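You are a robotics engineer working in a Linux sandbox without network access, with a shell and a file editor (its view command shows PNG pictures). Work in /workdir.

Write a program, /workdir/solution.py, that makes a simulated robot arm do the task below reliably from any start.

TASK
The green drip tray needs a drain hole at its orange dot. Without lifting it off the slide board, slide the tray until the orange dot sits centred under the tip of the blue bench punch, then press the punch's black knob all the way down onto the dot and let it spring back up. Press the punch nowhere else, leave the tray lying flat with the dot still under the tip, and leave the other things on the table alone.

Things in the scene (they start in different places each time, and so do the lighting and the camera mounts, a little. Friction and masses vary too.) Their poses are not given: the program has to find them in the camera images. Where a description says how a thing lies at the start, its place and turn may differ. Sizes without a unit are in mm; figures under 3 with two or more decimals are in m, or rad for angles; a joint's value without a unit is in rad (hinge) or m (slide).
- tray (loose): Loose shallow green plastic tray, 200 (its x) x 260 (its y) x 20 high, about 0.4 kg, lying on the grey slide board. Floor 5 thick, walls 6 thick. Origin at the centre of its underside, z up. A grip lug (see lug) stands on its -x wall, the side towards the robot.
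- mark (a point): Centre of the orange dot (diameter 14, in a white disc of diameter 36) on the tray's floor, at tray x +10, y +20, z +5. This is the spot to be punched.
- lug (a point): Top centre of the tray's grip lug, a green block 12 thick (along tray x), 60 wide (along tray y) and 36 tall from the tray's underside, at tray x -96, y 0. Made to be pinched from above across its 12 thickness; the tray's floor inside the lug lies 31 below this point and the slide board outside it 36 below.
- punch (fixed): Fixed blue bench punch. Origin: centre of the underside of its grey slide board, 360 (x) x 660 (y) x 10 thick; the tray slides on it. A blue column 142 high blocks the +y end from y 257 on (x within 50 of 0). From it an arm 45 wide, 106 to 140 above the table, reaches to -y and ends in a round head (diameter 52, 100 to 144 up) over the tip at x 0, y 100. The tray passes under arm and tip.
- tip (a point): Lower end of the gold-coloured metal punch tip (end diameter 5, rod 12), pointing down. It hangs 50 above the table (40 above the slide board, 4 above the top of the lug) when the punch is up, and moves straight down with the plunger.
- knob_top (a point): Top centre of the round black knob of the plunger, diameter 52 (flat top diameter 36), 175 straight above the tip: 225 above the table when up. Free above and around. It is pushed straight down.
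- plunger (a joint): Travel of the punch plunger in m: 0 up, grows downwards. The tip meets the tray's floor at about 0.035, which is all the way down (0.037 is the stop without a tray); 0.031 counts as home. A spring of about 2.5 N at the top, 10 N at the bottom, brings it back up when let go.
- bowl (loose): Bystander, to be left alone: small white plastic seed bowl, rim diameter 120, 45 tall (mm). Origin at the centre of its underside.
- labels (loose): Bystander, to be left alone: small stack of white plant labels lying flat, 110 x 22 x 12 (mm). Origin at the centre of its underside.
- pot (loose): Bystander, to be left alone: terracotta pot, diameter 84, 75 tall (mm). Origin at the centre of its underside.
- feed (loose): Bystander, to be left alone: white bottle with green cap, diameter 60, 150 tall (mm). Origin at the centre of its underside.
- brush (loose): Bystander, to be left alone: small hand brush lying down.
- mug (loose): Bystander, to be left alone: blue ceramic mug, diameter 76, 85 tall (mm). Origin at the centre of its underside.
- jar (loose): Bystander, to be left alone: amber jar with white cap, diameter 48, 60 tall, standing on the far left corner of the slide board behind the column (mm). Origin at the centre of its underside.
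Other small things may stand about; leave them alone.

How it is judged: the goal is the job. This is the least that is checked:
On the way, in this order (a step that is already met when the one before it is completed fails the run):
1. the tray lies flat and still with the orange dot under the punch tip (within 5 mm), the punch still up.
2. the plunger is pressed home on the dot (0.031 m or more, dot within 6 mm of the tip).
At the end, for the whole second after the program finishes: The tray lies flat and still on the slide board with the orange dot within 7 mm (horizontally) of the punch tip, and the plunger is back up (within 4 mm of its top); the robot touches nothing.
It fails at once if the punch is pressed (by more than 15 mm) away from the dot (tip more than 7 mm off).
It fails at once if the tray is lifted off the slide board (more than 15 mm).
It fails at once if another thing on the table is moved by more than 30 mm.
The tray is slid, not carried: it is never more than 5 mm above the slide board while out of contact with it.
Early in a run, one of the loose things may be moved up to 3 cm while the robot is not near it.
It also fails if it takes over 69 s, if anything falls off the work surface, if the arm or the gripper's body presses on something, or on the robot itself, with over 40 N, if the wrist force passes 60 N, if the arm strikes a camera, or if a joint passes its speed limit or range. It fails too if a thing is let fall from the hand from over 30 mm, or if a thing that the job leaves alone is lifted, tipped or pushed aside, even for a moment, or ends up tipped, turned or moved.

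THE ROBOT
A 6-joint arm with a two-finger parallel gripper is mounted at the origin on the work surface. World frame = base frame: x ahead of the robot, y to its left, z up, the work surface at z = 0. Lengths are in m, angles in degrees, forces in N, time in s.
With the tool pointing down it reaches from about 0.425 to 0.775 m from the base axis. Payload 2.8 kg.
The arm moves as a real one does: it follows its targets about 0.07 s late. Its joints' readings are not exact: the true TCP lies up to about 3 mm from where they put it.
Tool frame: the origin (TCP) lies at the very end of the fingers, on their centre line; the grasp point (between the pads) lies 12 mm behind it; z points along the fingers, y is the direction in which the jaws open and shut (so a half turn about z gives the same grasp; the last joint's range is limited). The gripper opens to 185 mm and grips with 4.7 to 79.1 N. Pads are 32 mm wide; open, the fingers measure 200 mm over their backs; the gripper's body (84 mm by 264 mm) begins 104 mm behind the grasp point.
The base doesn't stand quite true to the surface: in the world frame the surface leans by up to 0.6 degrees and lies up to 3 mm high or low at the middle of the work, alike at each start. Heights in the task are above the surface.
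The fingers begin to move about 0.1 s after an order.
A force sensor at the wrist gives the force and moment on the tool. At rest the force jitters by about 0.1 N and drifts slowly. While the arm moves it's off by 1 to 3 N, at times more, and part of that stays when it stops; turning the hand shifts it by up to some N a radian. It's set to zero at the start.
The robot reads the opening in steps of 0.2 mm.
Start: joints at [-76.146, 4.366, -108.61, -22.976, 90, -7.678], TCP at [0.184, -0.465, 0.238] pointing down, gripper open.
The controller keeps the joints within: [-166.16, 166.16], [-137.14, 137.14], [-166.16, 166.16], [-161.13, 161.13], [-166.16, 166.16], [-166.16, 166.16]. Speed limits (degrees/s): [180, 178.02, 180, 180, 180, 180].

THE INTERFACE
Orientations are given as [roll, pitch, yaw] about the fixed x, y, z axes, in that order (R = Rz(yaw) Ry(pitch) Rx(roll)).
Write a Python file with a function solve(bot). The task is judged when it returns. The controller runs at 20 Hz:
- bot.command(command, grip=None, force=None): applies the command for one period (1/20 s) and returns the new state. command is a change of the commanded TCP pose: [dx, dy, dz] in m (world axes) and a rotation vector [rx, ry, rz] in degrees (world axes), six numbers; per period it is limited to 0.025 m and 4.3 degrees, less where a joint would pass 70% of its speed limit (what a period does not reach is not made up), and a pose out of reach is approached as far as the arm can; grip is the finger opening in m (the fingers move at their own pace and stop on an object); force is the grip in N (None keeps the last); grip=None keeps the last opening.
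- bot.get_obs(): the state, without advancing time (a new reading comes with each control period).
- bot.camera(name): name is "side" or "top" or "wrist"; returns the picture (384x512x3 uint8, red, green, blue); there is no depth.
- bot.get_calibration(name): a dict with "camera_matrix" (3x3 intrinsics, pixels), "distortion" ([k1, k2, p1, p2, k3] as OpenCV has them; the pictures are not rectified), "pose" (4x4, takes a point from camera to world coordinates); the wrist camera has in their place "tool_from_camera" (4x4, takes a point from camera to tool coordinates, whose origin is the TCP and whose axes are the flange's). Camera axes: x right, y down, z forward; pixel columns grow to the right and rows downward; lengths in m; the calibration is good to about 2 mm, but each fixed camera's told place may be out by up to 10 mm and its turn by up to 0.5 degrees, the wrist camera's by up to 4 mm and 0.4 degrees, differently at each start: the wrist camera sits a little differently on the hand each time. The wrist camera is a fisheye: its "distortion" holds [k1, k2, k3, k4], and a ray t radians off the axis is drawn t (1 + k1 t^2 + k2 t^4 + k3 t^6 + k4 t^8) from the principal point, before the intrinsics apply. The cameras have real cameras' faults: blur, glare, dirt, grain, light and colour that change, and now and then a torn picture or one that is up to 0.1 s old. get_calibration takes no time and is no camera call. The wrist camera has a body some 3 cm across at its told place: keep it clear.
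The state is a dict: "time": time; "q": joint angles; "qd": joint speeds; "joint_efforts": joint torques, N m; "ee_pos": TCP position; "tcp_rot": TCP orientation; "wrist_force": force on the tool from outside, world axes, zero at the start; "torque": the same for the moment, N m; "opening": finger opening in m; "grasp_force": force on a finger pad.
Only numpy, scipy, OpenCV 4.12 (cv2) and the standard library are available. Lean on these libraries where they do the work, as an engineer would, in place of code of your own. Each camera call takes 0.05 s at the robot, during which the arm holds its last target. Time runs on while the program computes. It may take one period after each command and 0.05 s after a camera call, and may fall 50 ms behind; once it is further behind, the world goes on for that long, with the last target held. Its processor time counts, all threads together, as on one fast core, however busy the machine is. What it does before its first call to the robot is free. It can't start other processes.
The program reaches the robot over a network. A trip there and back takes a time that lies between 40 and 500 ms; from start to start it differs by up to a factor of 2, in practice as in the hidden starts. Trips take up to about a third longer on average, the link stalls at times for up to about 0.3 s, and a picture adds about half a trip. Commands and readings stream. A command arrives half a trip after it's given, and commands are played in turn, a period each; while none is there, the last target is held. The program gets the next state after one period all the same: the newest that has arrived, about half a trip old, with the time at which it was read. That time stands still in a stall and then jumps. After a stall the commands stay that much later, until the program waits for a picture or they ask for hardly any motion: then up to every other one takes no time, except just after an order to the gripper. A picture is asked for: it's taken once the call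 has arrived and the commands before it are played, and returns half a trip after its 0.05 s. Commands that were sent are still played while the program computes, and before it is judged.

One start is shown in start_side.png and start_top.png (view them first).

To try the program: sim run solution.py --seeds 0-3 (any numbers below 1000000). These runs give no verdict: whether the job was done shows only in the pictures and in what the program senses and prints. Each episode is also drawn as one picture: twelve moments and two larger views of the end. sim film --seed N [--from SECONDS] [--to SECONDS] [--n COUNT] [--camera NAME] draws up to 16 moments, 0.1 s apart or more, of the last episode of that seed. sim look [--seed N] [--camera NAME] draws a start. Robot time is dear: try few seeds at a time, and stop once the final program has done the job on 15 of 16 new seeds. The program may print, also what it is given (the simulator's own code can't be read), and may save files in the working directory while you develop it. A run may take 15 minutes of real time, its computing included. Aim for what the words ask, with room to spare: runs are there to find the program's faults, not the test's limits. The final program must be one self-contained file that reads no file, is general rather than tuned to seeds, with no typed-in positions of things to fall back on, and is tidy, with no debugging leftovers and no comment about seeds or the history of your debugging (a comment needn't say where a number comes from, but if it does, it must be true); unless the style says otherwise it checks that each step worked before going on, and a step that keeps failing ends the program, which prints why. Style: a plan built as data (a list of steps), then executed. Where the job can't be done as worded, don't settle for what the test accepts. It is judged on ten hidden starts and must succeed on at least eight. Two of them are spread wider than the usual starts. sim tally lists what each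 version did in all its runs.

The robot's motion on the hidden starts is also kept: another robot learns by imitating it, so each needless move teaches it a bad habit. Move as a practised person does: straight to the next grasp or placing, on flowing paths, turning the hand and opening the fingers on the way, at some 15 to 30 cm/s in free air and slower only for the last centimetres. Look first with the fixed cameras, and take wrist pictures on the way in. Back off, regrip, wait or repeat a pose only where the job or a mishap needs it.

View /workdir/start_side.png

View /workdir/start_top.png

```bash
cd /workdir; ls -la; sim --help; nproc; python3 -c "import cv2,scipy,numpy;print(cv2.__version__,scipy.__version__,numpy.__version__)"
```

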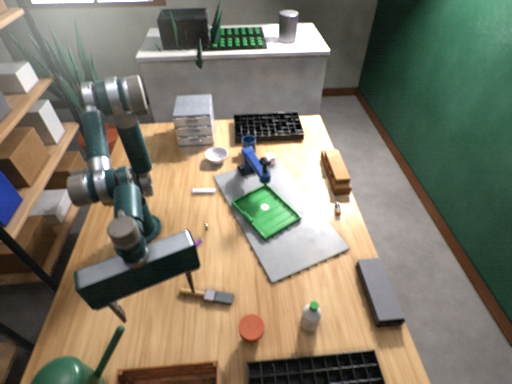

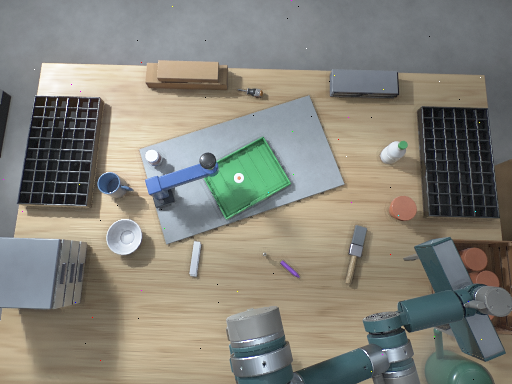

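```text
total 548
drwxr-xr-x  3 agent agent   4096 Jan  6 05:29 .
drwxr-xr-x 23 root  root    4096 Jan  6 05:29 ..
drwxr-xr-x  2 agent agent   4096 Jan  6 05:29 pics
-rw-r--r--  1 agent agent 280672 Jan  1  1970 start_side.png
-rw-r--r--  1 agent agent 265430 Jan  1  1970 start_top.png
usage: sim [-h] {run,look,film,tally} ...

positional arguments:
  {run,look,film,tally}

options:
  -h, --help            show this help message and exit
4
4.12.0 1.16.1 2.3.5
```

```bash
cd /workdir; ls pics; for c in run look film tally; do sim $c --help; done; sim tally
```

```bash
cd /workdir; for s in 0 1 2 3 4 5 6 7; do sim look --seed $s --camera top; done; sim look --seed 0 --camera wrist; ls pics
```

```text
usage: sim run [-h] [--seeds SEEDS] [--film] program

positional arguments:
  program

options:
  -h, --help     show this help message and exit
  --seeds SEEDS
  --film
usage: sim look [-h] [--seed SEED] [--camera CAMERA]

options:
  -h, --help       show this help message and exit
  --seed SEED
  --camera CAMERA
usage: sim film [-h] [--seed SEED] [--from START] [--to STOP] [--n N]
                [--camera CAMERA]

options:
  -h, --help       show this help message and exit
  --seed SEED
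  --from START
  --to STOP
  --n N
  --camera CAMERA
usage: sim tally [-h] [program]

positional arguments:
  program

options:
  -h, --help  show this help message and exit
no runs yet
```

```text
picture: /workdir/pics/look_1.png
picture: /workdir/pics/look_2.png
picture: /workdir/pics/look_3.png
picture: /workdir/pics/look_4.png
picture: /workdir/pics/look_5.png
picture: /workdir/pics/look_6.png
picture: /workdir/pics/look_7.png
picture: /workdir/pics/look_8.png
picture: /workdir/pics/look_9.png
look_1.png
look_2.png
look_3.png
look_4.png
look_5.png
look_6.png
look_7.png
look_8.png
look_9.png
```

```bash
cd /workdir; python3 -c "
import cv2,numpy as np
im=[cv2.imread(f'pics/look_{i}.png') for i in range(1,10)]
print([i.shape for i in im])
cv2.imwrite('m.png',np.vstack([np.hstack(im[i:i+3]) for i in (0,3,6)]))"
```

View /workdir/m.png

```text
[(384, 512, 3), (384, 512, 3), (384, 512, 3), (384, 512, 3), (384, 512, 3), (384, 512, 3), (384, 512, 3), (384, 512, 3), (384, 512, 3)]
```

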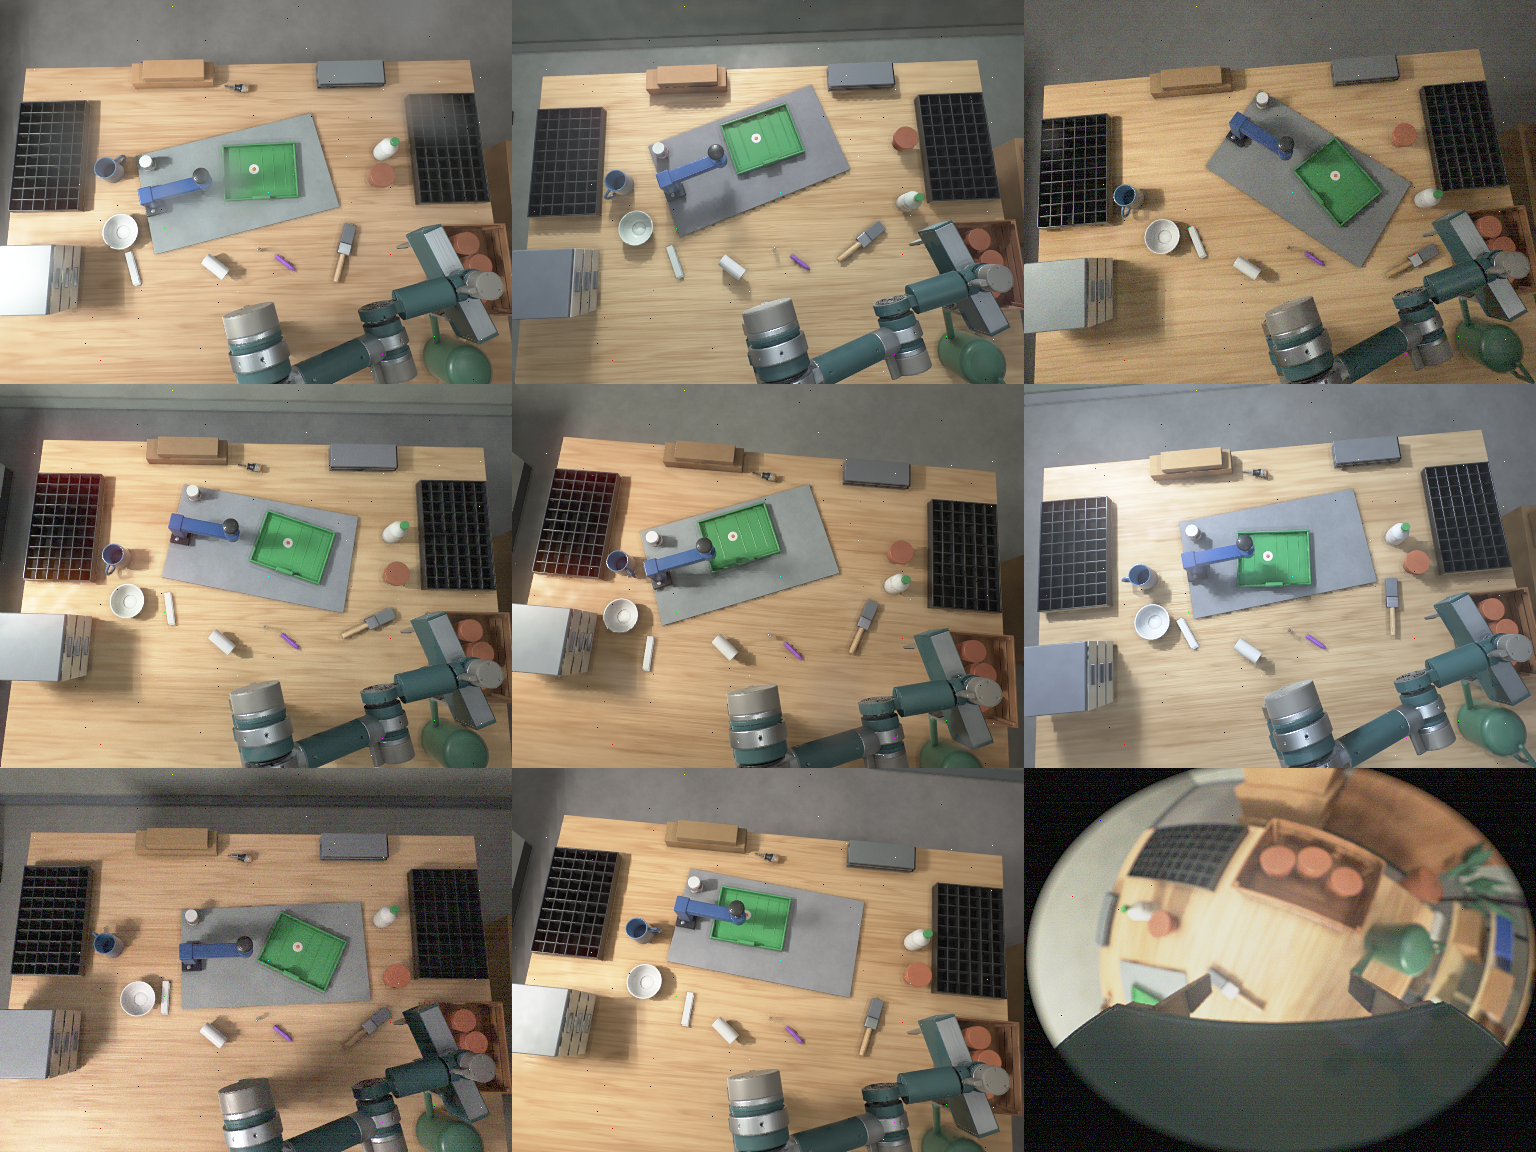

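```bash
cd /workdir; mkdir -p d; cat > probe.py <<'E'
import numpy as np, pickle, time, os, glob
def solve(bot):
    np.set_printoptions(precision=4,suppress=True)
    o=bot.get_obs(); print(o)
    D={'obs':o}
    for n in ('top','side','wrist'):
        D[n]=bot.camera(n); D[n+'_cal']=bot.get_calibration(n); print(n,D[n+'_cal'],bot.get_obs()['time'])
    pickle.dump(D,open('/workdir/d/p%d.pkl'%time.time_ns(),'wb'))
E
time sim run probe.py --seeds 0-1; ls d pics; sim tally
```

```text
seed 0: ran (1.91 s)
  peaks (forces smoothed over 0.04 s; joint_speed as a share of its limit): {'wrist_N': 0.02, 'joint_speed': 0.0}
  printed:
    {'time': 0.0, 'q': array([ -76.1467,    4.3972, -108.658 ,  -22.9454,   90.0002,   -7.679 ]), 'qd': array([ 0.0256, -0.0255, -0.0042, -0.0097, -0.051 ,  0.0064]), 'joint_efforts': array([  0.0575, -27.7644,  18.036 ,  -5.4307,  -0.0073,   0.0162]), 'ee_pos': array([ 0.1834, -0.4646,  0.2377]), 'tcp_rot': array([-179.9851,    0.1089,  -68.4676]), 'wrist_force': array([0., 0., 0.]), 'torque': array([-0.0001, -0.0009,  0.0005]), 'grasp_force': 0.0, 'opening': 0.18456899999999998}
    top {'camera_matrix': array([[391.672,   0.   , 253.028],
           [  0.   , 391.672, 173.652],
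           [  0.   ,   0.   ,   1.   ]]), 'distortion': array([0., 0., 0., 0., 0.]), 'pose': array([[-0.0267, -0.9775,  0.2092,  0.2544],
           [-0.9996,  0.0255, -0.0083,  0.0022],
           [ 0.0028, -0.2093, -0.9778,  1.3789],
           [ 0.    ,  0.    ,  0.    ,  1.    ]])} 0.1583
    side {'camera_matrix': array([[312.232,   0.   , 260.212],
           [  0.   , 311.792, 192.116],
           [  0.   ,   0.   ,   1.   ]]), 'distortion': array([-0.0514,  0.0587, -0.0005,  0.0008, -0.0193]), 'pose': array([[ 0.9967, -0.0547,  0.0607,  0.4366],
           [-0.0815, -0.7121,  0.6974, -0.8955],
           [ 0.005 , -0.7   , -0.7141,  1.0588],
           [ 0.    ,  0.    ,  0.    ,  1.    ]])} 0.3583
    wrist {'camera_matrix': array([[173.6747,   0.    , 255.3827],
           [  0.    , 154.5707, 196.6733],
           [  0.    ,   0.    ,   1.    ]]), 'distortion': array([-0.0148, -0.0311,  0.0097, -0.001 ]), 'tool_from_camera': array([[-0.0002, -0.9738, -0.2274,  0.0753],
           [ 1.    , -0.0002, -0.0001,  0.0009],
           [ 0.0001, -0.2274,  0.9738, -0.2101],
           [ 0.    ,  0.    ,  0.    ,  1.    ]])} 0.5583
seed 1: ran (2.1 s)
  peaks (forces smoothed over 0.04 s; joint_speed as a share of its limit): {'wrist_N': 0.02, 'joint_speed': 0.0}
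  printed:
    {'time': 0.0, 'q': array([ -76.146 ,    4.3978, -108.6589,  -22.946 ,   90.0004,   -7.6773]), 'qd': array([-0.0086, -0.0015,  0.0031,  0.0087,  0.044 ,  0.0494]), 'joint_efforts': array([  0.0663, -27.8176,  18.0561,  -5.4247,   0.0376,   0.0377]), 'ee_pos': array([ 0.1834, -0.4646,  0.2377]), 'tcp_rot': array([-179.9848,    0.1097,  -68.4687]), 'wrist_force': array([0., 0., 0.]), 'torque': array([0.0102, 0.0068, 0.0038]), 'grasp_force': 0.0, 'opening': 0.18456899999999998}
    top {'camera_matrix': array([[391.672,   0.   , 253.028],
           [  0.   , 391.672, 173.652],
           [  0.   ,   0.   ,   1.   ]]), 'distortion': array([0., 0., 0., 0., 0.]), 'pose': array([[-0.0381, -0.9755,  0.2165,  0.232 ],
           [-0.9992,  0.0387, -0.0015,  0.0144],
           [-0.0069, -0.2164, -0.9763,  1.3967],
           [ 0.    ,  0.    ,  0.    ,  1.    ]])} 0.2
    side {'camera_matrix': array([[312.232,   0.   , 260.212],
           [  0.   , 311.792, 192.116],
           [  0.   ,   0.   ,   1.   ]]), 'distortion': array([-0.0514,  0.0587, -0.0005,  0.0008, -0.0193]), 'pose': array([[ 0.9939, -0.0916,  0.0615,  0.4362],
           [-0.1087, -0.7174,  0.6881, -0.8815],
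           [-0.0189, -0.6906, -0.723 ,  1.0736],
           [ 0.    ,  0.    ,  0.    ,  1.    ]])} 0.4667
    wrist {'camera_matrix': array([[173.6747,   0.    , 255.3827],
           [  0.    , 154.5707, 196.6733],
           [  0.    ,   0.    ,   1.    ]]), 'distortion': array([-0.0148, -0.0311,  0.0097, -0.001 ]), 'tool_from_camera': array([[-0.0002, -0.9738, -0.2274,  0.0753],
           [ 1.    , -0.0002, -0.0001,  0.0009],
           [ 0.0001, -0.2274,  0.9738, -0.2101],
           [ 0.    ,  0.    ,  0.    ,  1.    ]])} 0.725
2 run
d:
p1799213463313951329.pkl
p1799213463363363165.pkl

pics:
look_1.png
look_2.png
look_3.png
look_4.png
look_5.png
look_6.png
look_7.png
look_8.png
look_9.png
version 1, probe.py: 2 runs, on seeds 0-1; peak wrist force 0 N, highest fall 0 mm, largest shift of a thing to be left alone 0 mm
The program as it stands hasn't run.

real	0m2.142s
user	0m0.026s
sys	0m0.000s
```

```bash
cd /workdir; mkdir -p L; for s in $(seq 0 59); do for c in top side; do f=$(sim look --seed $s --camera $c | awk '{print $2}'); mv $f L/${c}_$s.png; done; done; python3 -c "
import cv2,numpy as np
im=[cv2.imread(f'L/top_{i}.png')[60:290,100:430] for i in range(8,38)]
cv2.imwrite('m.png',np.vstack([np.hstack(im[i:i+5]) for i in range(0,30,5)]))
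a=[cv2.resize(cv2.imread(f'L/top_{i}.png')[80:272,120:376],None,fx=3,fy=3,interpolation=cv2.INTER_CUBIC) for i in (0,7)]
b=[cv2.resize(cv2.imread(f'L/side_{i}.png')[110:302,150:406],None,fx=3,fy=3,interpolation=cv2.INTER_CUBIC) for i in (0,7)]
cv2.imwrite('m2.png',np.vstack([np.hstack(a),np.hstack(b)]))"
```

View /workdir/m.png

View /workdir/m2.png

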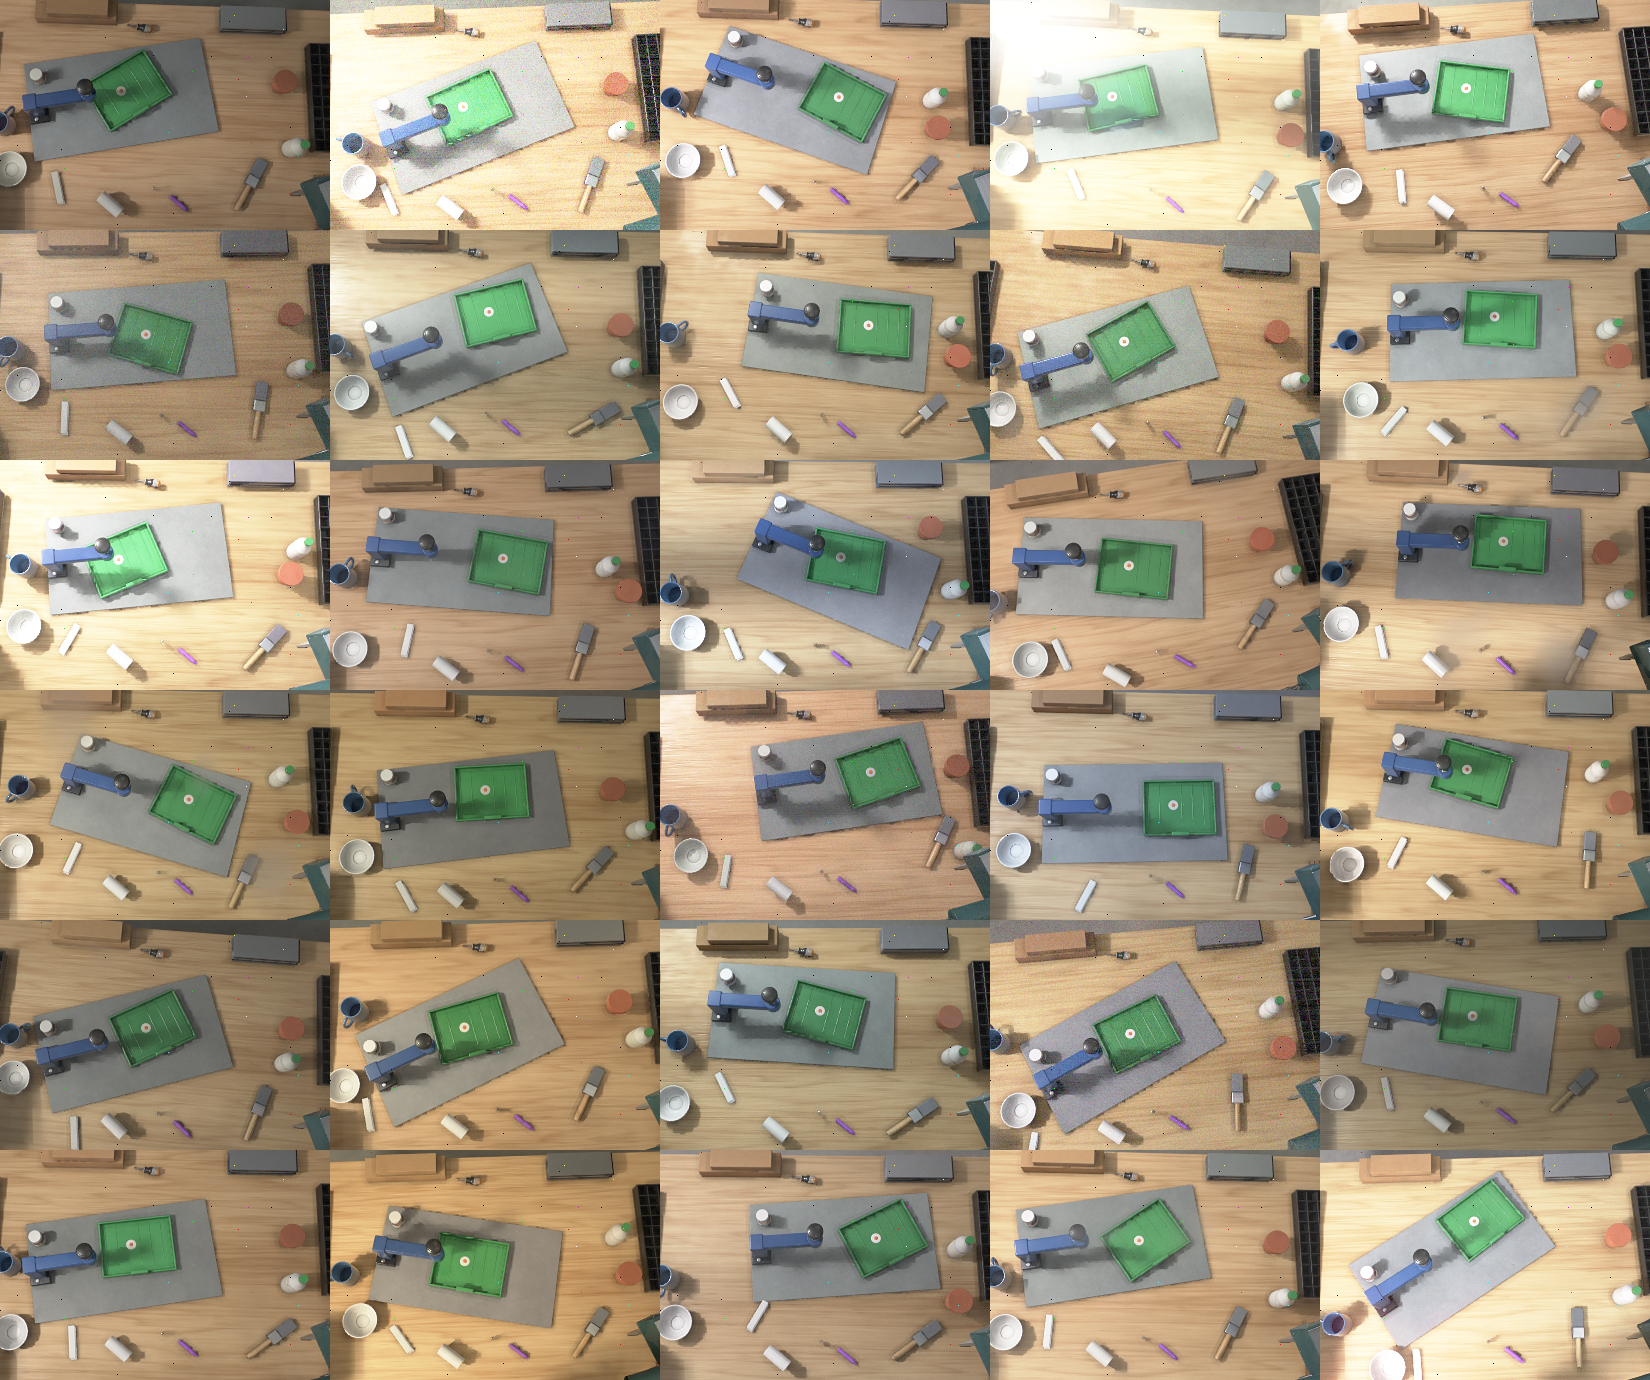

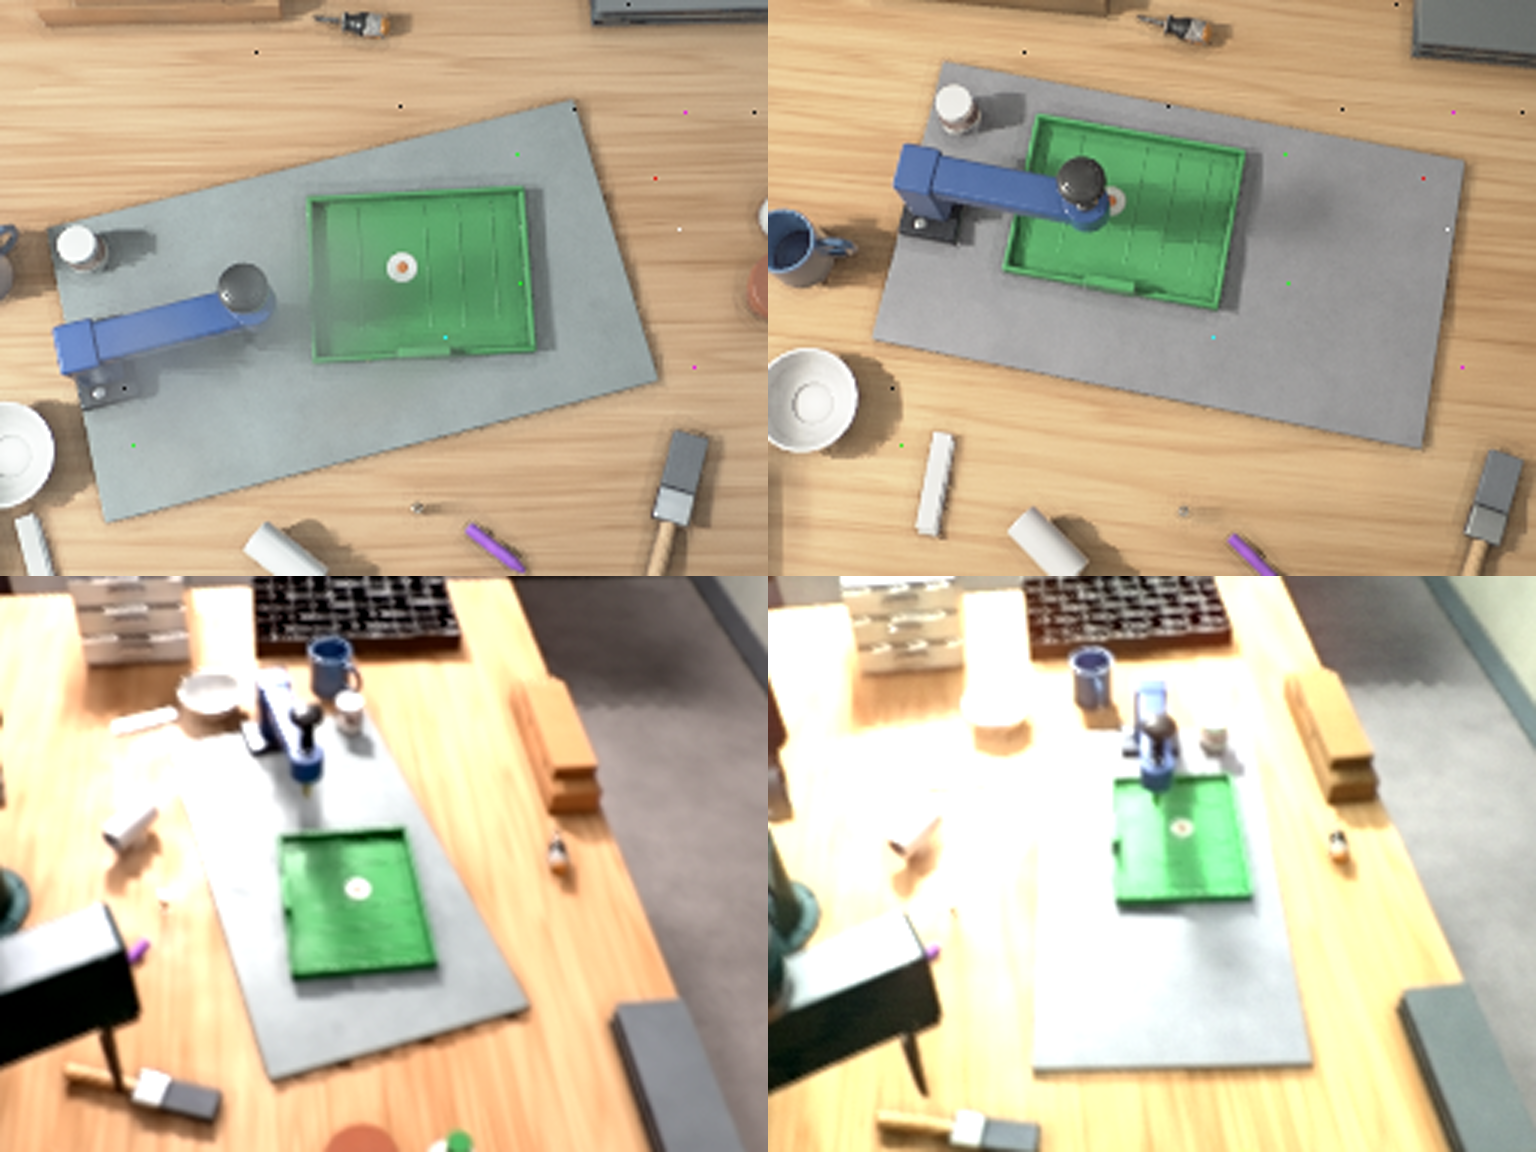

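```bash
cd /workdir; cat > vis0.py <<'E'
import numpy as np, cv2
from scipy.spatial.transform import Rotation as Rot
def rz(a):
    c,s=np.cos(a),np.sin(a); return np.array([[c,-s,0],[s,c,0],[0,0,1.]])
def project(cal,T,P):
    p=(P-T[:3,3])@T[:3,:3]
    return cv2.projectPoints(p.reshape(-1,1,3),np.zeros(3),np.zeros(3),cal['camera_matrix'],cal['distortion'])[0].reshape(-1,2)
def channels(img):
    f=cv2.medianBlur(img,3).astype(np.float32); r,g,b=cv2.split(f); s=r+g+b+30
    return dict(green=(g-np.maximum(r,b))/s, blue=(b-np.maximum(r,g))/s, grey=(b-r)/s, dark=-np.log(s))
CELL=.005
GX,GY=np.arange(.1,1.1,CELL),np.arange(-.7,.7,CELL)
def plan_view(ch,cal,z):
    T=cal['pose']; H=cal['camera_matrix']@T[:3,:3].T@np.array([[0,CELL,GX[0]-T[0,3]],[CELL,0,GY[0]-T[1,3]],[0,0,z-T[2,3]]])
    return cv2.warpPerspective(ch,H,(len(GY),len(GX)),flags=cv2.INTER_LINEAR|cv2.WARP_INVERSE_MAP,borderMode=cv2.BORDER_REPLICATE)
def search(layers,yaws):
    best=(-9,)
    for yaw in yaws:
        tot=0
        for view,(x0,x1,y0,y1),m in layers:
            n=int(np.hypot(max(-x0,x1)+m,max(-y0,y1)+m)/CELL)
            X,Y=np.mgrid[-n:n+1,-n:n+1]*CELL
            u,v=np.cos(yaw)*X+np.sin(yaw)*Y,-np.sin(yaw)*X+np.cos(yaw)*Y
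            d=np.maximum(np.maximum(x0-u,u-x1),np.maximum(y0-v,v-y1))
            i,o=(d<0)&(d>-m),(d>0)&(d<m)
            tot=tot+cv2.filter2D(view,-1,(i/i.sum()-o/o.sum()).astype(np.float32))
        k=np.unravel_index(tot.argmax(),tot.shape)
        best=max(best,(tot[k],GX[k[0]],GY[k[1]],yaw))
    return best
def coarse(img,cal):
    ch=channels(img); yaws=np.radians(np.arange(-75,76,3))
    t=search([(plan_view(np.clip(ch['green']/.06,0,1),cal,.025),(-.1,.1,-.13,.13),.03)],yaws)
    p=search([(plan_view(np.clip(ch['blue']/.06,0,1),cal,.13),(-.025,.025,-.02,.22),.025),
              (plan_view(np.clip(ch['grey']/.15,-1,0),cal,.01),(-.18,.18,-.43,.23),.03)],yaws)
    return t,p
E
cat > t0.py <<'E'
from vis0 import *
import pickle,glob,time
cal=pickle.load(open(sorted(glob.glob('d/p*'))[0],'rb'))['top_cal']
out=[]
for s in range(60):
    im=cv2.imread(f'L/top_{s}.png'); t0=time.process_time(); t,p=coarse(im[...,::-1].copy(),cal)
    d=rz(-p[3])@(np.r_[t[1]-p[1],t[2]-p[2],0]+rz(t[3])@[.01,.02,0])
    print(s,np.round(t,3),np.round(p,3),np.round(d[:2],3),round(np.degrees(t[3]-p[3])),round(time.process_time()-t0,2))
    for q,(x0,x1,y0,y1),z in((t,(-.1,.1,-.13,.13),.025),(p,(-.18,.18,-.43,.23),.01),(p,(-.025,.025,-.02,.22),.13)):
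        P=np.array([[x0,y0,z],[x1,y0,z],[x1,y1,z],[x0,y1,z]])@rz(q[3]).T+[q[1],q[2],0]
        cv2.polylines(im,[np.int32(project(cal,cal['pose'],P)*16)],True,(0,0,255),1,cv2.LINE_AA,4)
    out.append(im[70:270,130:410])
cv2.imwrite('m.png',np.vstack([np.hstack(out[i:i+6]) for i in range(0,60,6)]))
E
python3 t0.py
```

View /workdir/m.png

```text
0 [ 0.841  0.555 -0.035  0.   ] [1.433 0.5   0.15  0.209] [ 0.029 -0.175] -12 0.52
1 [0.903 0.675 0.    0.314] [1.209 0.575 0.14  0.367] [ 0.054 -0.147] -3 0.45
2 [ 0.818  0.515 -0.22  -0.942] [ 1.418  0.595 -0.035 -0.628] [ 0.06  -0.181] -18 0.49
3 [ 0.909  0.58  -0.15  -0.367] [ 1.374  0.61   0.06  -0.209] [ 0.027 -0.193] -9 0.43
4 [0.72  0.625 0.085 0.262] [1.49  0.545 0.185 0.262] [ 0.061 -0.097] 0 0.45
5 [0.86  0.545 0.005 0.   ] [1.002 0.555 0.09  0.157] [-0.01  -0.064] -9 0.45
6 [ 0.858  0.505 -0.18  -0.471] [1.515 0.5   0.02  0.   ] [ 0.023 -0.187] -27 0.44
7 [ 0.84   0.635  0.04  -0.209] [ 1.543  0.61   0.08  -0.209] [ 0.043 -0.014] 0 0.44
8 [0.81  0.635 0.08  0.524] [1.498 0.595 0.21  0.157] [ 0.021 -0.112] 21 0.45
9 [0.784 0.575 0.04  0.419] [1.075 0.515 0.13  0.367] [ 0.033 -0.085] 3 0.45
10 [ 0.917  0.59  -0.115 -0.524] [ 1.298  0.64   0.145 -0.367] [ 0.06  -0.242] -9 0.43
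11 [0.574 0.61  0.08  0.209] [0.783 0.58  0.175 0.105] [ 0.028 -0.077] 6 0.44
12 [ 0.845  0.63  -0.005 -0.157] [1.465 0.625 0.16  0.105] [ 0.003 -0.148] -15 0.46
13 [ 0.823  0.565  0.    -0.314] [1.407 0.58  0.135 0.052] [-0.006 -0.119] -21 0.44
14 [ 0.776  0.66  -0.055  0.209] [1.313 0.54  0.15  0.314] [ 0.063 -0.213] -6 0.45
15 [ 0.764  0.6   -0.225 -0.105] [ 1.407  0.61  -0.005 -0.157] [ 0.033 -0.198] 3 0.47
16 [0.782 0.555 0.035 0.471] [1.384 0.49  0.18  0.262] [ 0.031 -0.135] 12 0.47
17 [ 0.872  0.635 -0.105 -0.105] [1.558 0.6   0.06  0.   ] [ 0.047 -0.146] -6 0.47
18 [0.724 0.6   0.09  0.367] [1.116 0.605 0.145 0.105] [-0.006 -0.032] 15 0.47
19 [ 0.887  0.59  -0.1   -0.209] [ 1.496  0.61   0.165 -0.105] [ 0.02  -0.247] -6 0.48
20 [ 0.806  0.59  -0.125 -0.209] [ 1.11   0.605 -0.015 -0.419] [ 0.037 -0.085] 12 0.46
21 [ 0.907  0.565  0.025 -0.157] [ 1.485  0.58   0.205 -0.052] [ 0.006 -0.162] -6 0.46
22 [ 0.888  0.65  -0.14  -0.105] [ 1.468  0.63   0.025 -0.052] [ 0.04  -0.144] -3 0.46
23 [ 0.844  0.54  -0.15  -0.471] [ 1.402  0.58   0.09  -0.314] [ 0.049 -0.222] -9 0.47
24 [ 0.952  0.59  -0.04   0.   ] [1.453 0.525 0.13  0.105] [ 0.059 -0.157] -6 0.48
25 [ 0.882  0.655 -0.24   0.314] [ 1.432  0.62  -0.03   0.105] [ 0.018 -0.191] 12 0.47
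26 [ 0.975  0.53  -0.135  0.   ] [1.043 0.52  0.12  0.   ] [ 0.02  -0.235] 0 0.47
27 [ 0.806  0.66  -0.005 -0.314] [ 1.46   0.64   0.085 -0.209] [ 0.05  -0.065] -6 0.48
28 [ 0.854  0.57  -0.005  0.419] [1.388 0.5   0.16  0.209] [ 0.04  -0.154] 12 0.48
29 [0.909 0.57  0.035 0.262] [1.367 0.49  0.165 0.419] [ 0.033 -0.133] -9 0.47
30 [ 0.839  0.615 -0.05  -0.314] [ 1.426  0.63   0.125 -0.105] [ 0.017 -0.158] -12 0.47
31 [0.9   0.55  0.015 0.419] [1.372 0.47  0.15  0.471] [ 0.021 -0.137] -3 0.47
32 [ 0.876  0.6   -0.025 -0.157] [ 1.319  0.58   0.13  -0.209] [ 0.061 -0.127] 3 0.45
33 [0.849 0.61  0.05  0.105] [1.429 0.55  0.2   0.105] [ 0.054 -0.135] 0 0.46
34 [ 0.86   0.545  0.04  -0.209] [ 1.123  0.565  0.145 -0.157] [ 0.008 -0.087] -3 0.46
35 [ 0.85   0.635 -0.26   0.419] [ 1.471  0.605 -0.015  0.052] [ 0.019 -0.224] 21 0.46
36 [ 0.808  0.635 -0.02   0.576] [1.42  0.61  0.2   0.105] [ 0.002 -0.199] 27 0.47
37 [ 0.922  0.71  -0.04   0.628] [1.225 0.53  0.145 0.576] [ 0.059 -0.233] 3 0.46
38 [ 0.757  0.6   -0.11   0.   ] [ 1.458  0.645  0.13  -0.052] [-0.023 -0.222] 3 0.45
39 [ 0.813  0.62  -0.14   0.209] [1.249 0.63  0.005 0.   ] [-0.004 -0.123] 12 0.44
40 [ 0.712  0.585  0.015 -0.628] [ 1.42   0.575  0.05  -0.367] [ 0.037 -0.012] -15 0.45
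41 [0.888 0.715 0.025 0.262] [1.503 0.66  0.185 0.157] [ 0.037 -0.146] 6 0.45
42 [ 0.896  0.675 -0.025  0.576] [1.521 0.54  0.17  0.524] [ 0.028 -0.216] 3 0.45
43 [ 0.737  0.525 -0.16  -0.314] [ 1.542  0.575 -0.015 -0.262] [ 0.    -0.134] -3 0.45
44 [ 0.562  0.675 -0.185  0.   ] [1.469 0.625 0.035 0.105] [ 0.039 -0.205] -6 0.45
45 [ 0.772  0.61  -0.07  -0.367] [1.53  0.595 0.165 0.   ] [ 0.032 -0.22 ] -21 0.45
46 [ 0.921  0.64  -0.325 -0.105] [ 1.348  0.665 -0.05  -0.157] [ 0.027 -0.255] 3 0.45
47 [ 0.635  0.51  -0.17   0.105] [ 1.496  0.53   0.005 -0.052] [-0.004 -0.154] 9 0.45
48 [ 0.92   0.52  -0.185 -0.367] [ 1.306  0.545  0.03  -0.157] [ 0.023 -0.199] -12 0.45
49 [0.901 0.67  0.005 0.105] [1.422 0.615 0.18  0.   ] [ 0.063 -0.154] 6 0.45
50 [ 0.835  0.675  0.    -0.314] [1.432 0.625 0.235 0.157] [ 0.031 -0.227] -27 0.44
51 [ 0.933  0.61  -0.13   0.314] [1.262 0.59  0.15  0.262] [-0.044 -0.255] 3 0.43
52 [ 0.884  0.575 -0.09  -0.89 ] [ 1.465  0.625  0.145 -0.209] [ 0.02  -0.231] -39 0.44
53 [ 0.878  0.54  -0.06   0.   ] [1.44  0.53  0.085 0.262] [-0.013 -0.126] -15 0.45
54 [0.852 0.565 0.025 0.105] [1.277 0.545 0.145 0.314] [-0.004 -0.103] -12 0.44
55 [0.844 0.565 0.005 0.157] [1.395 0.545 0.125 0.262] [ 0.    -0.102] -6 0.46
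56 [ 0.908  0.585 -0.055  0.524] [0.964 0.545 0.115 0.209] [ 0.007 -0.152] 18 0.46
57 [ 0.583  0.56  -0.225 -0.157] [ 1.386  0.55   0.02  -0.052] [ 0.035 -0.225] -6 0.46
58 [ 0.904  0.675 -0.03  -0.471] [1.273 0.665 0.175 0.   ] [ 0.028 -0.192] -27 0.46
59 [0.838 0.63  0.115 0.367] [1.466 0.66  0.22  0.052] [-0.032 -0.081] 18 0.45
```

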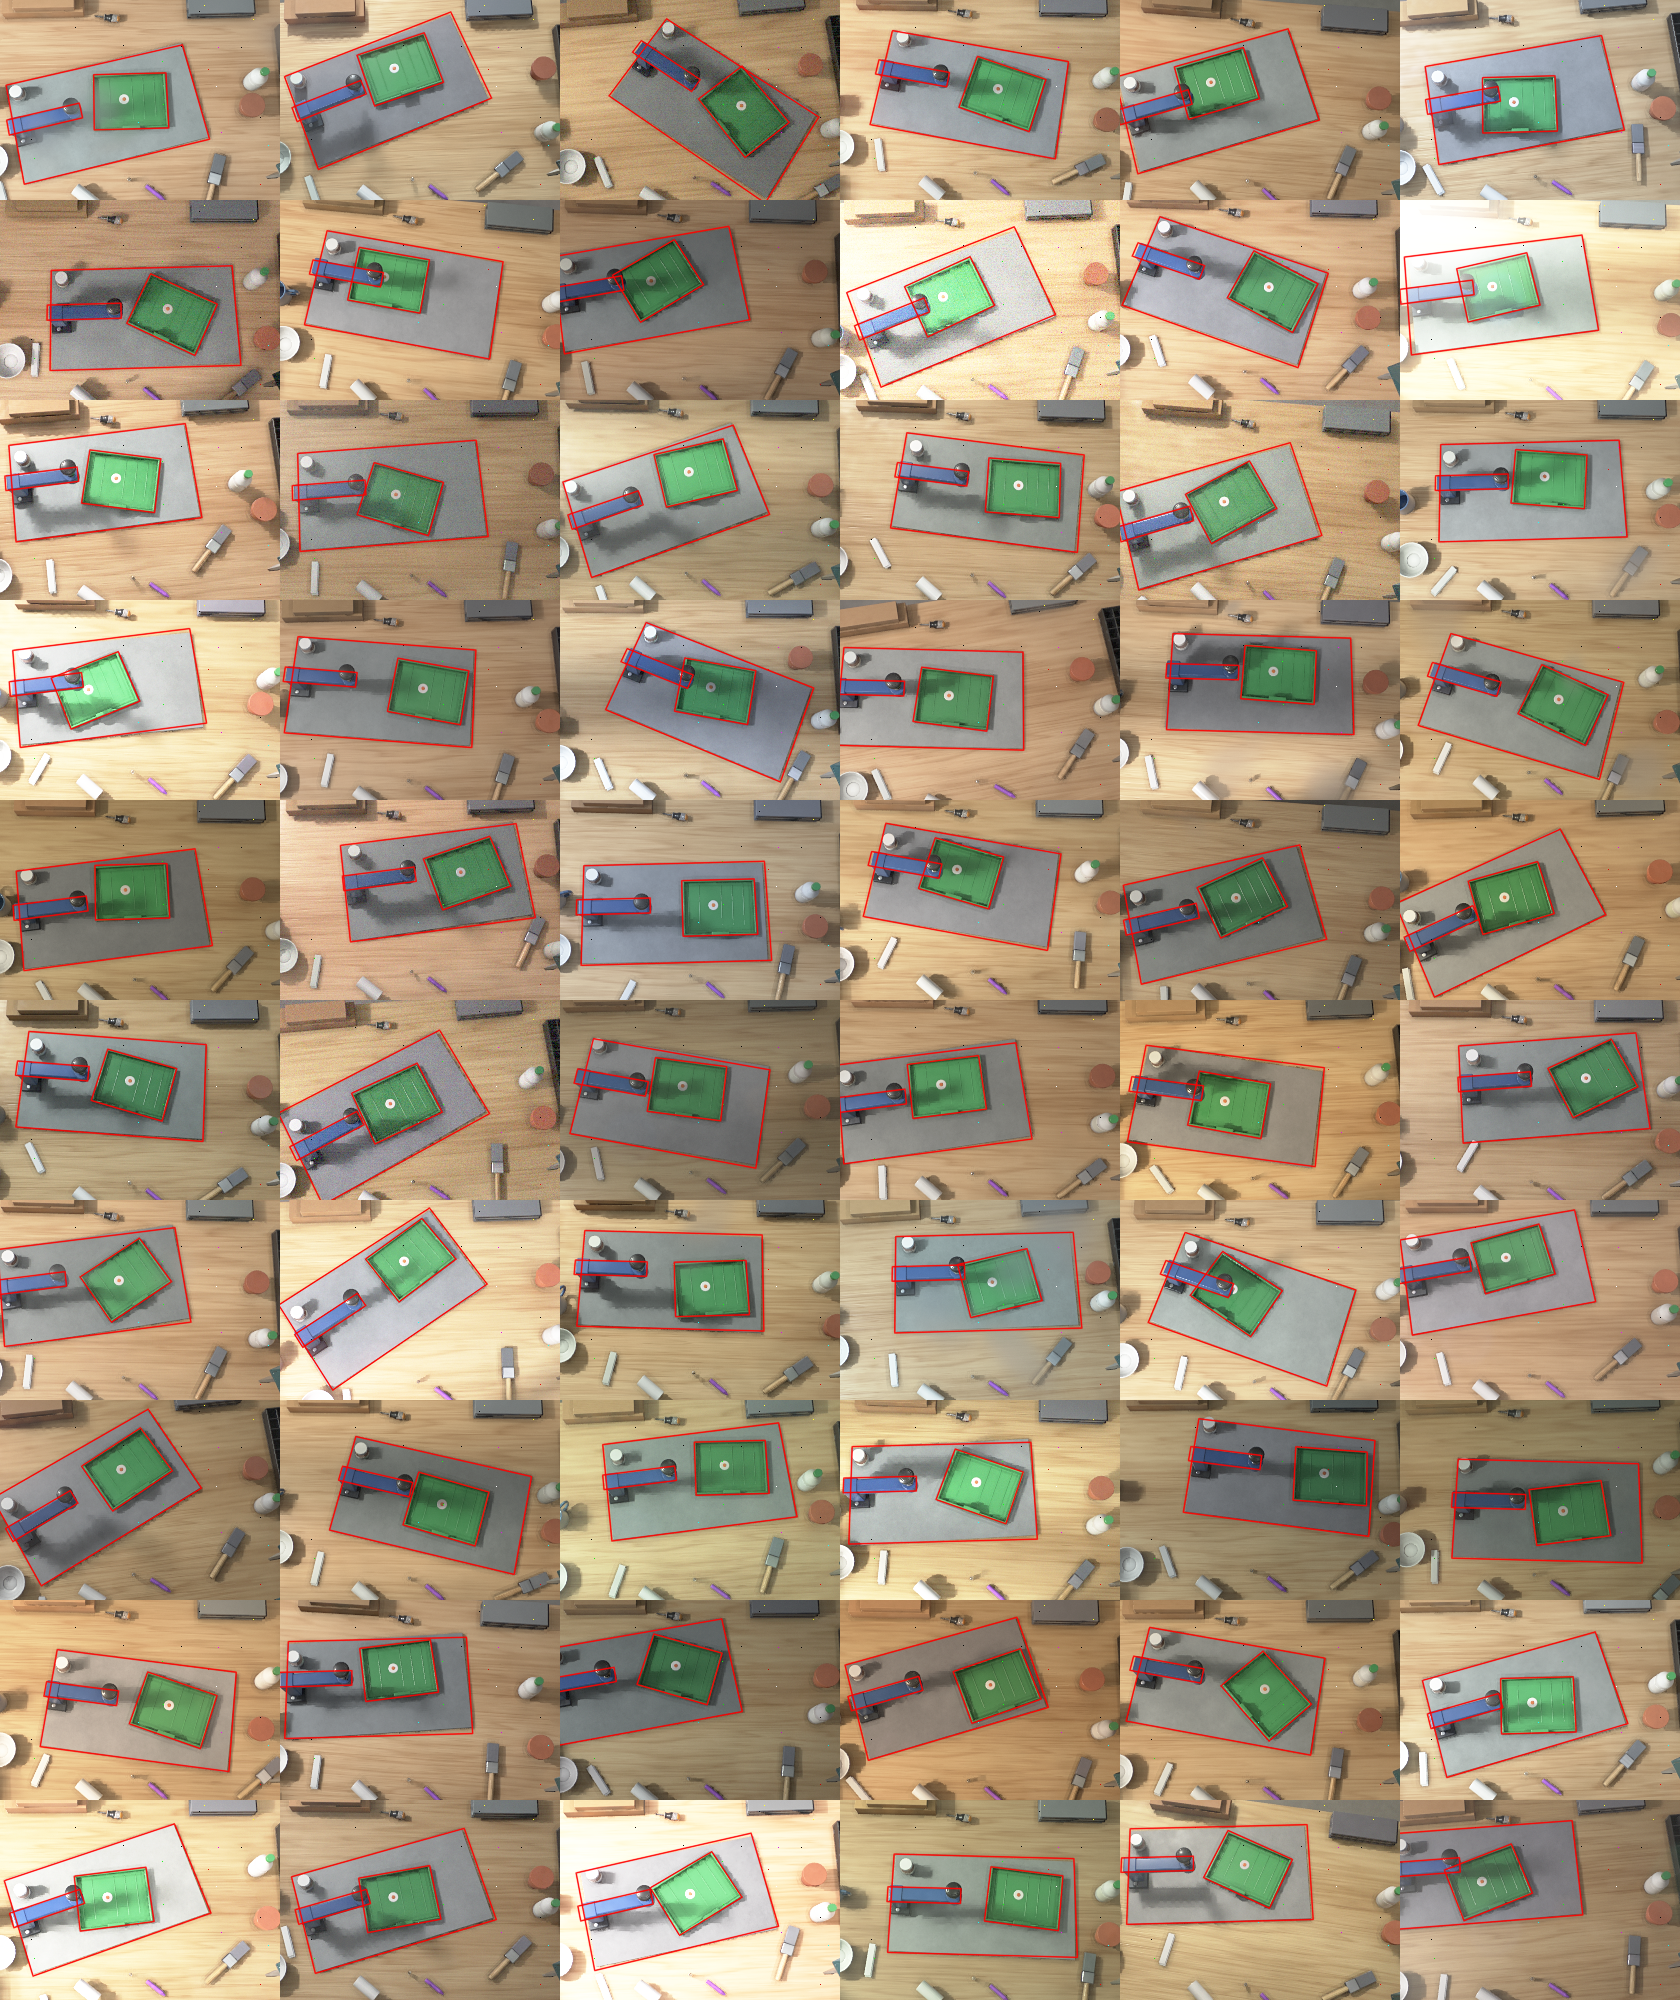

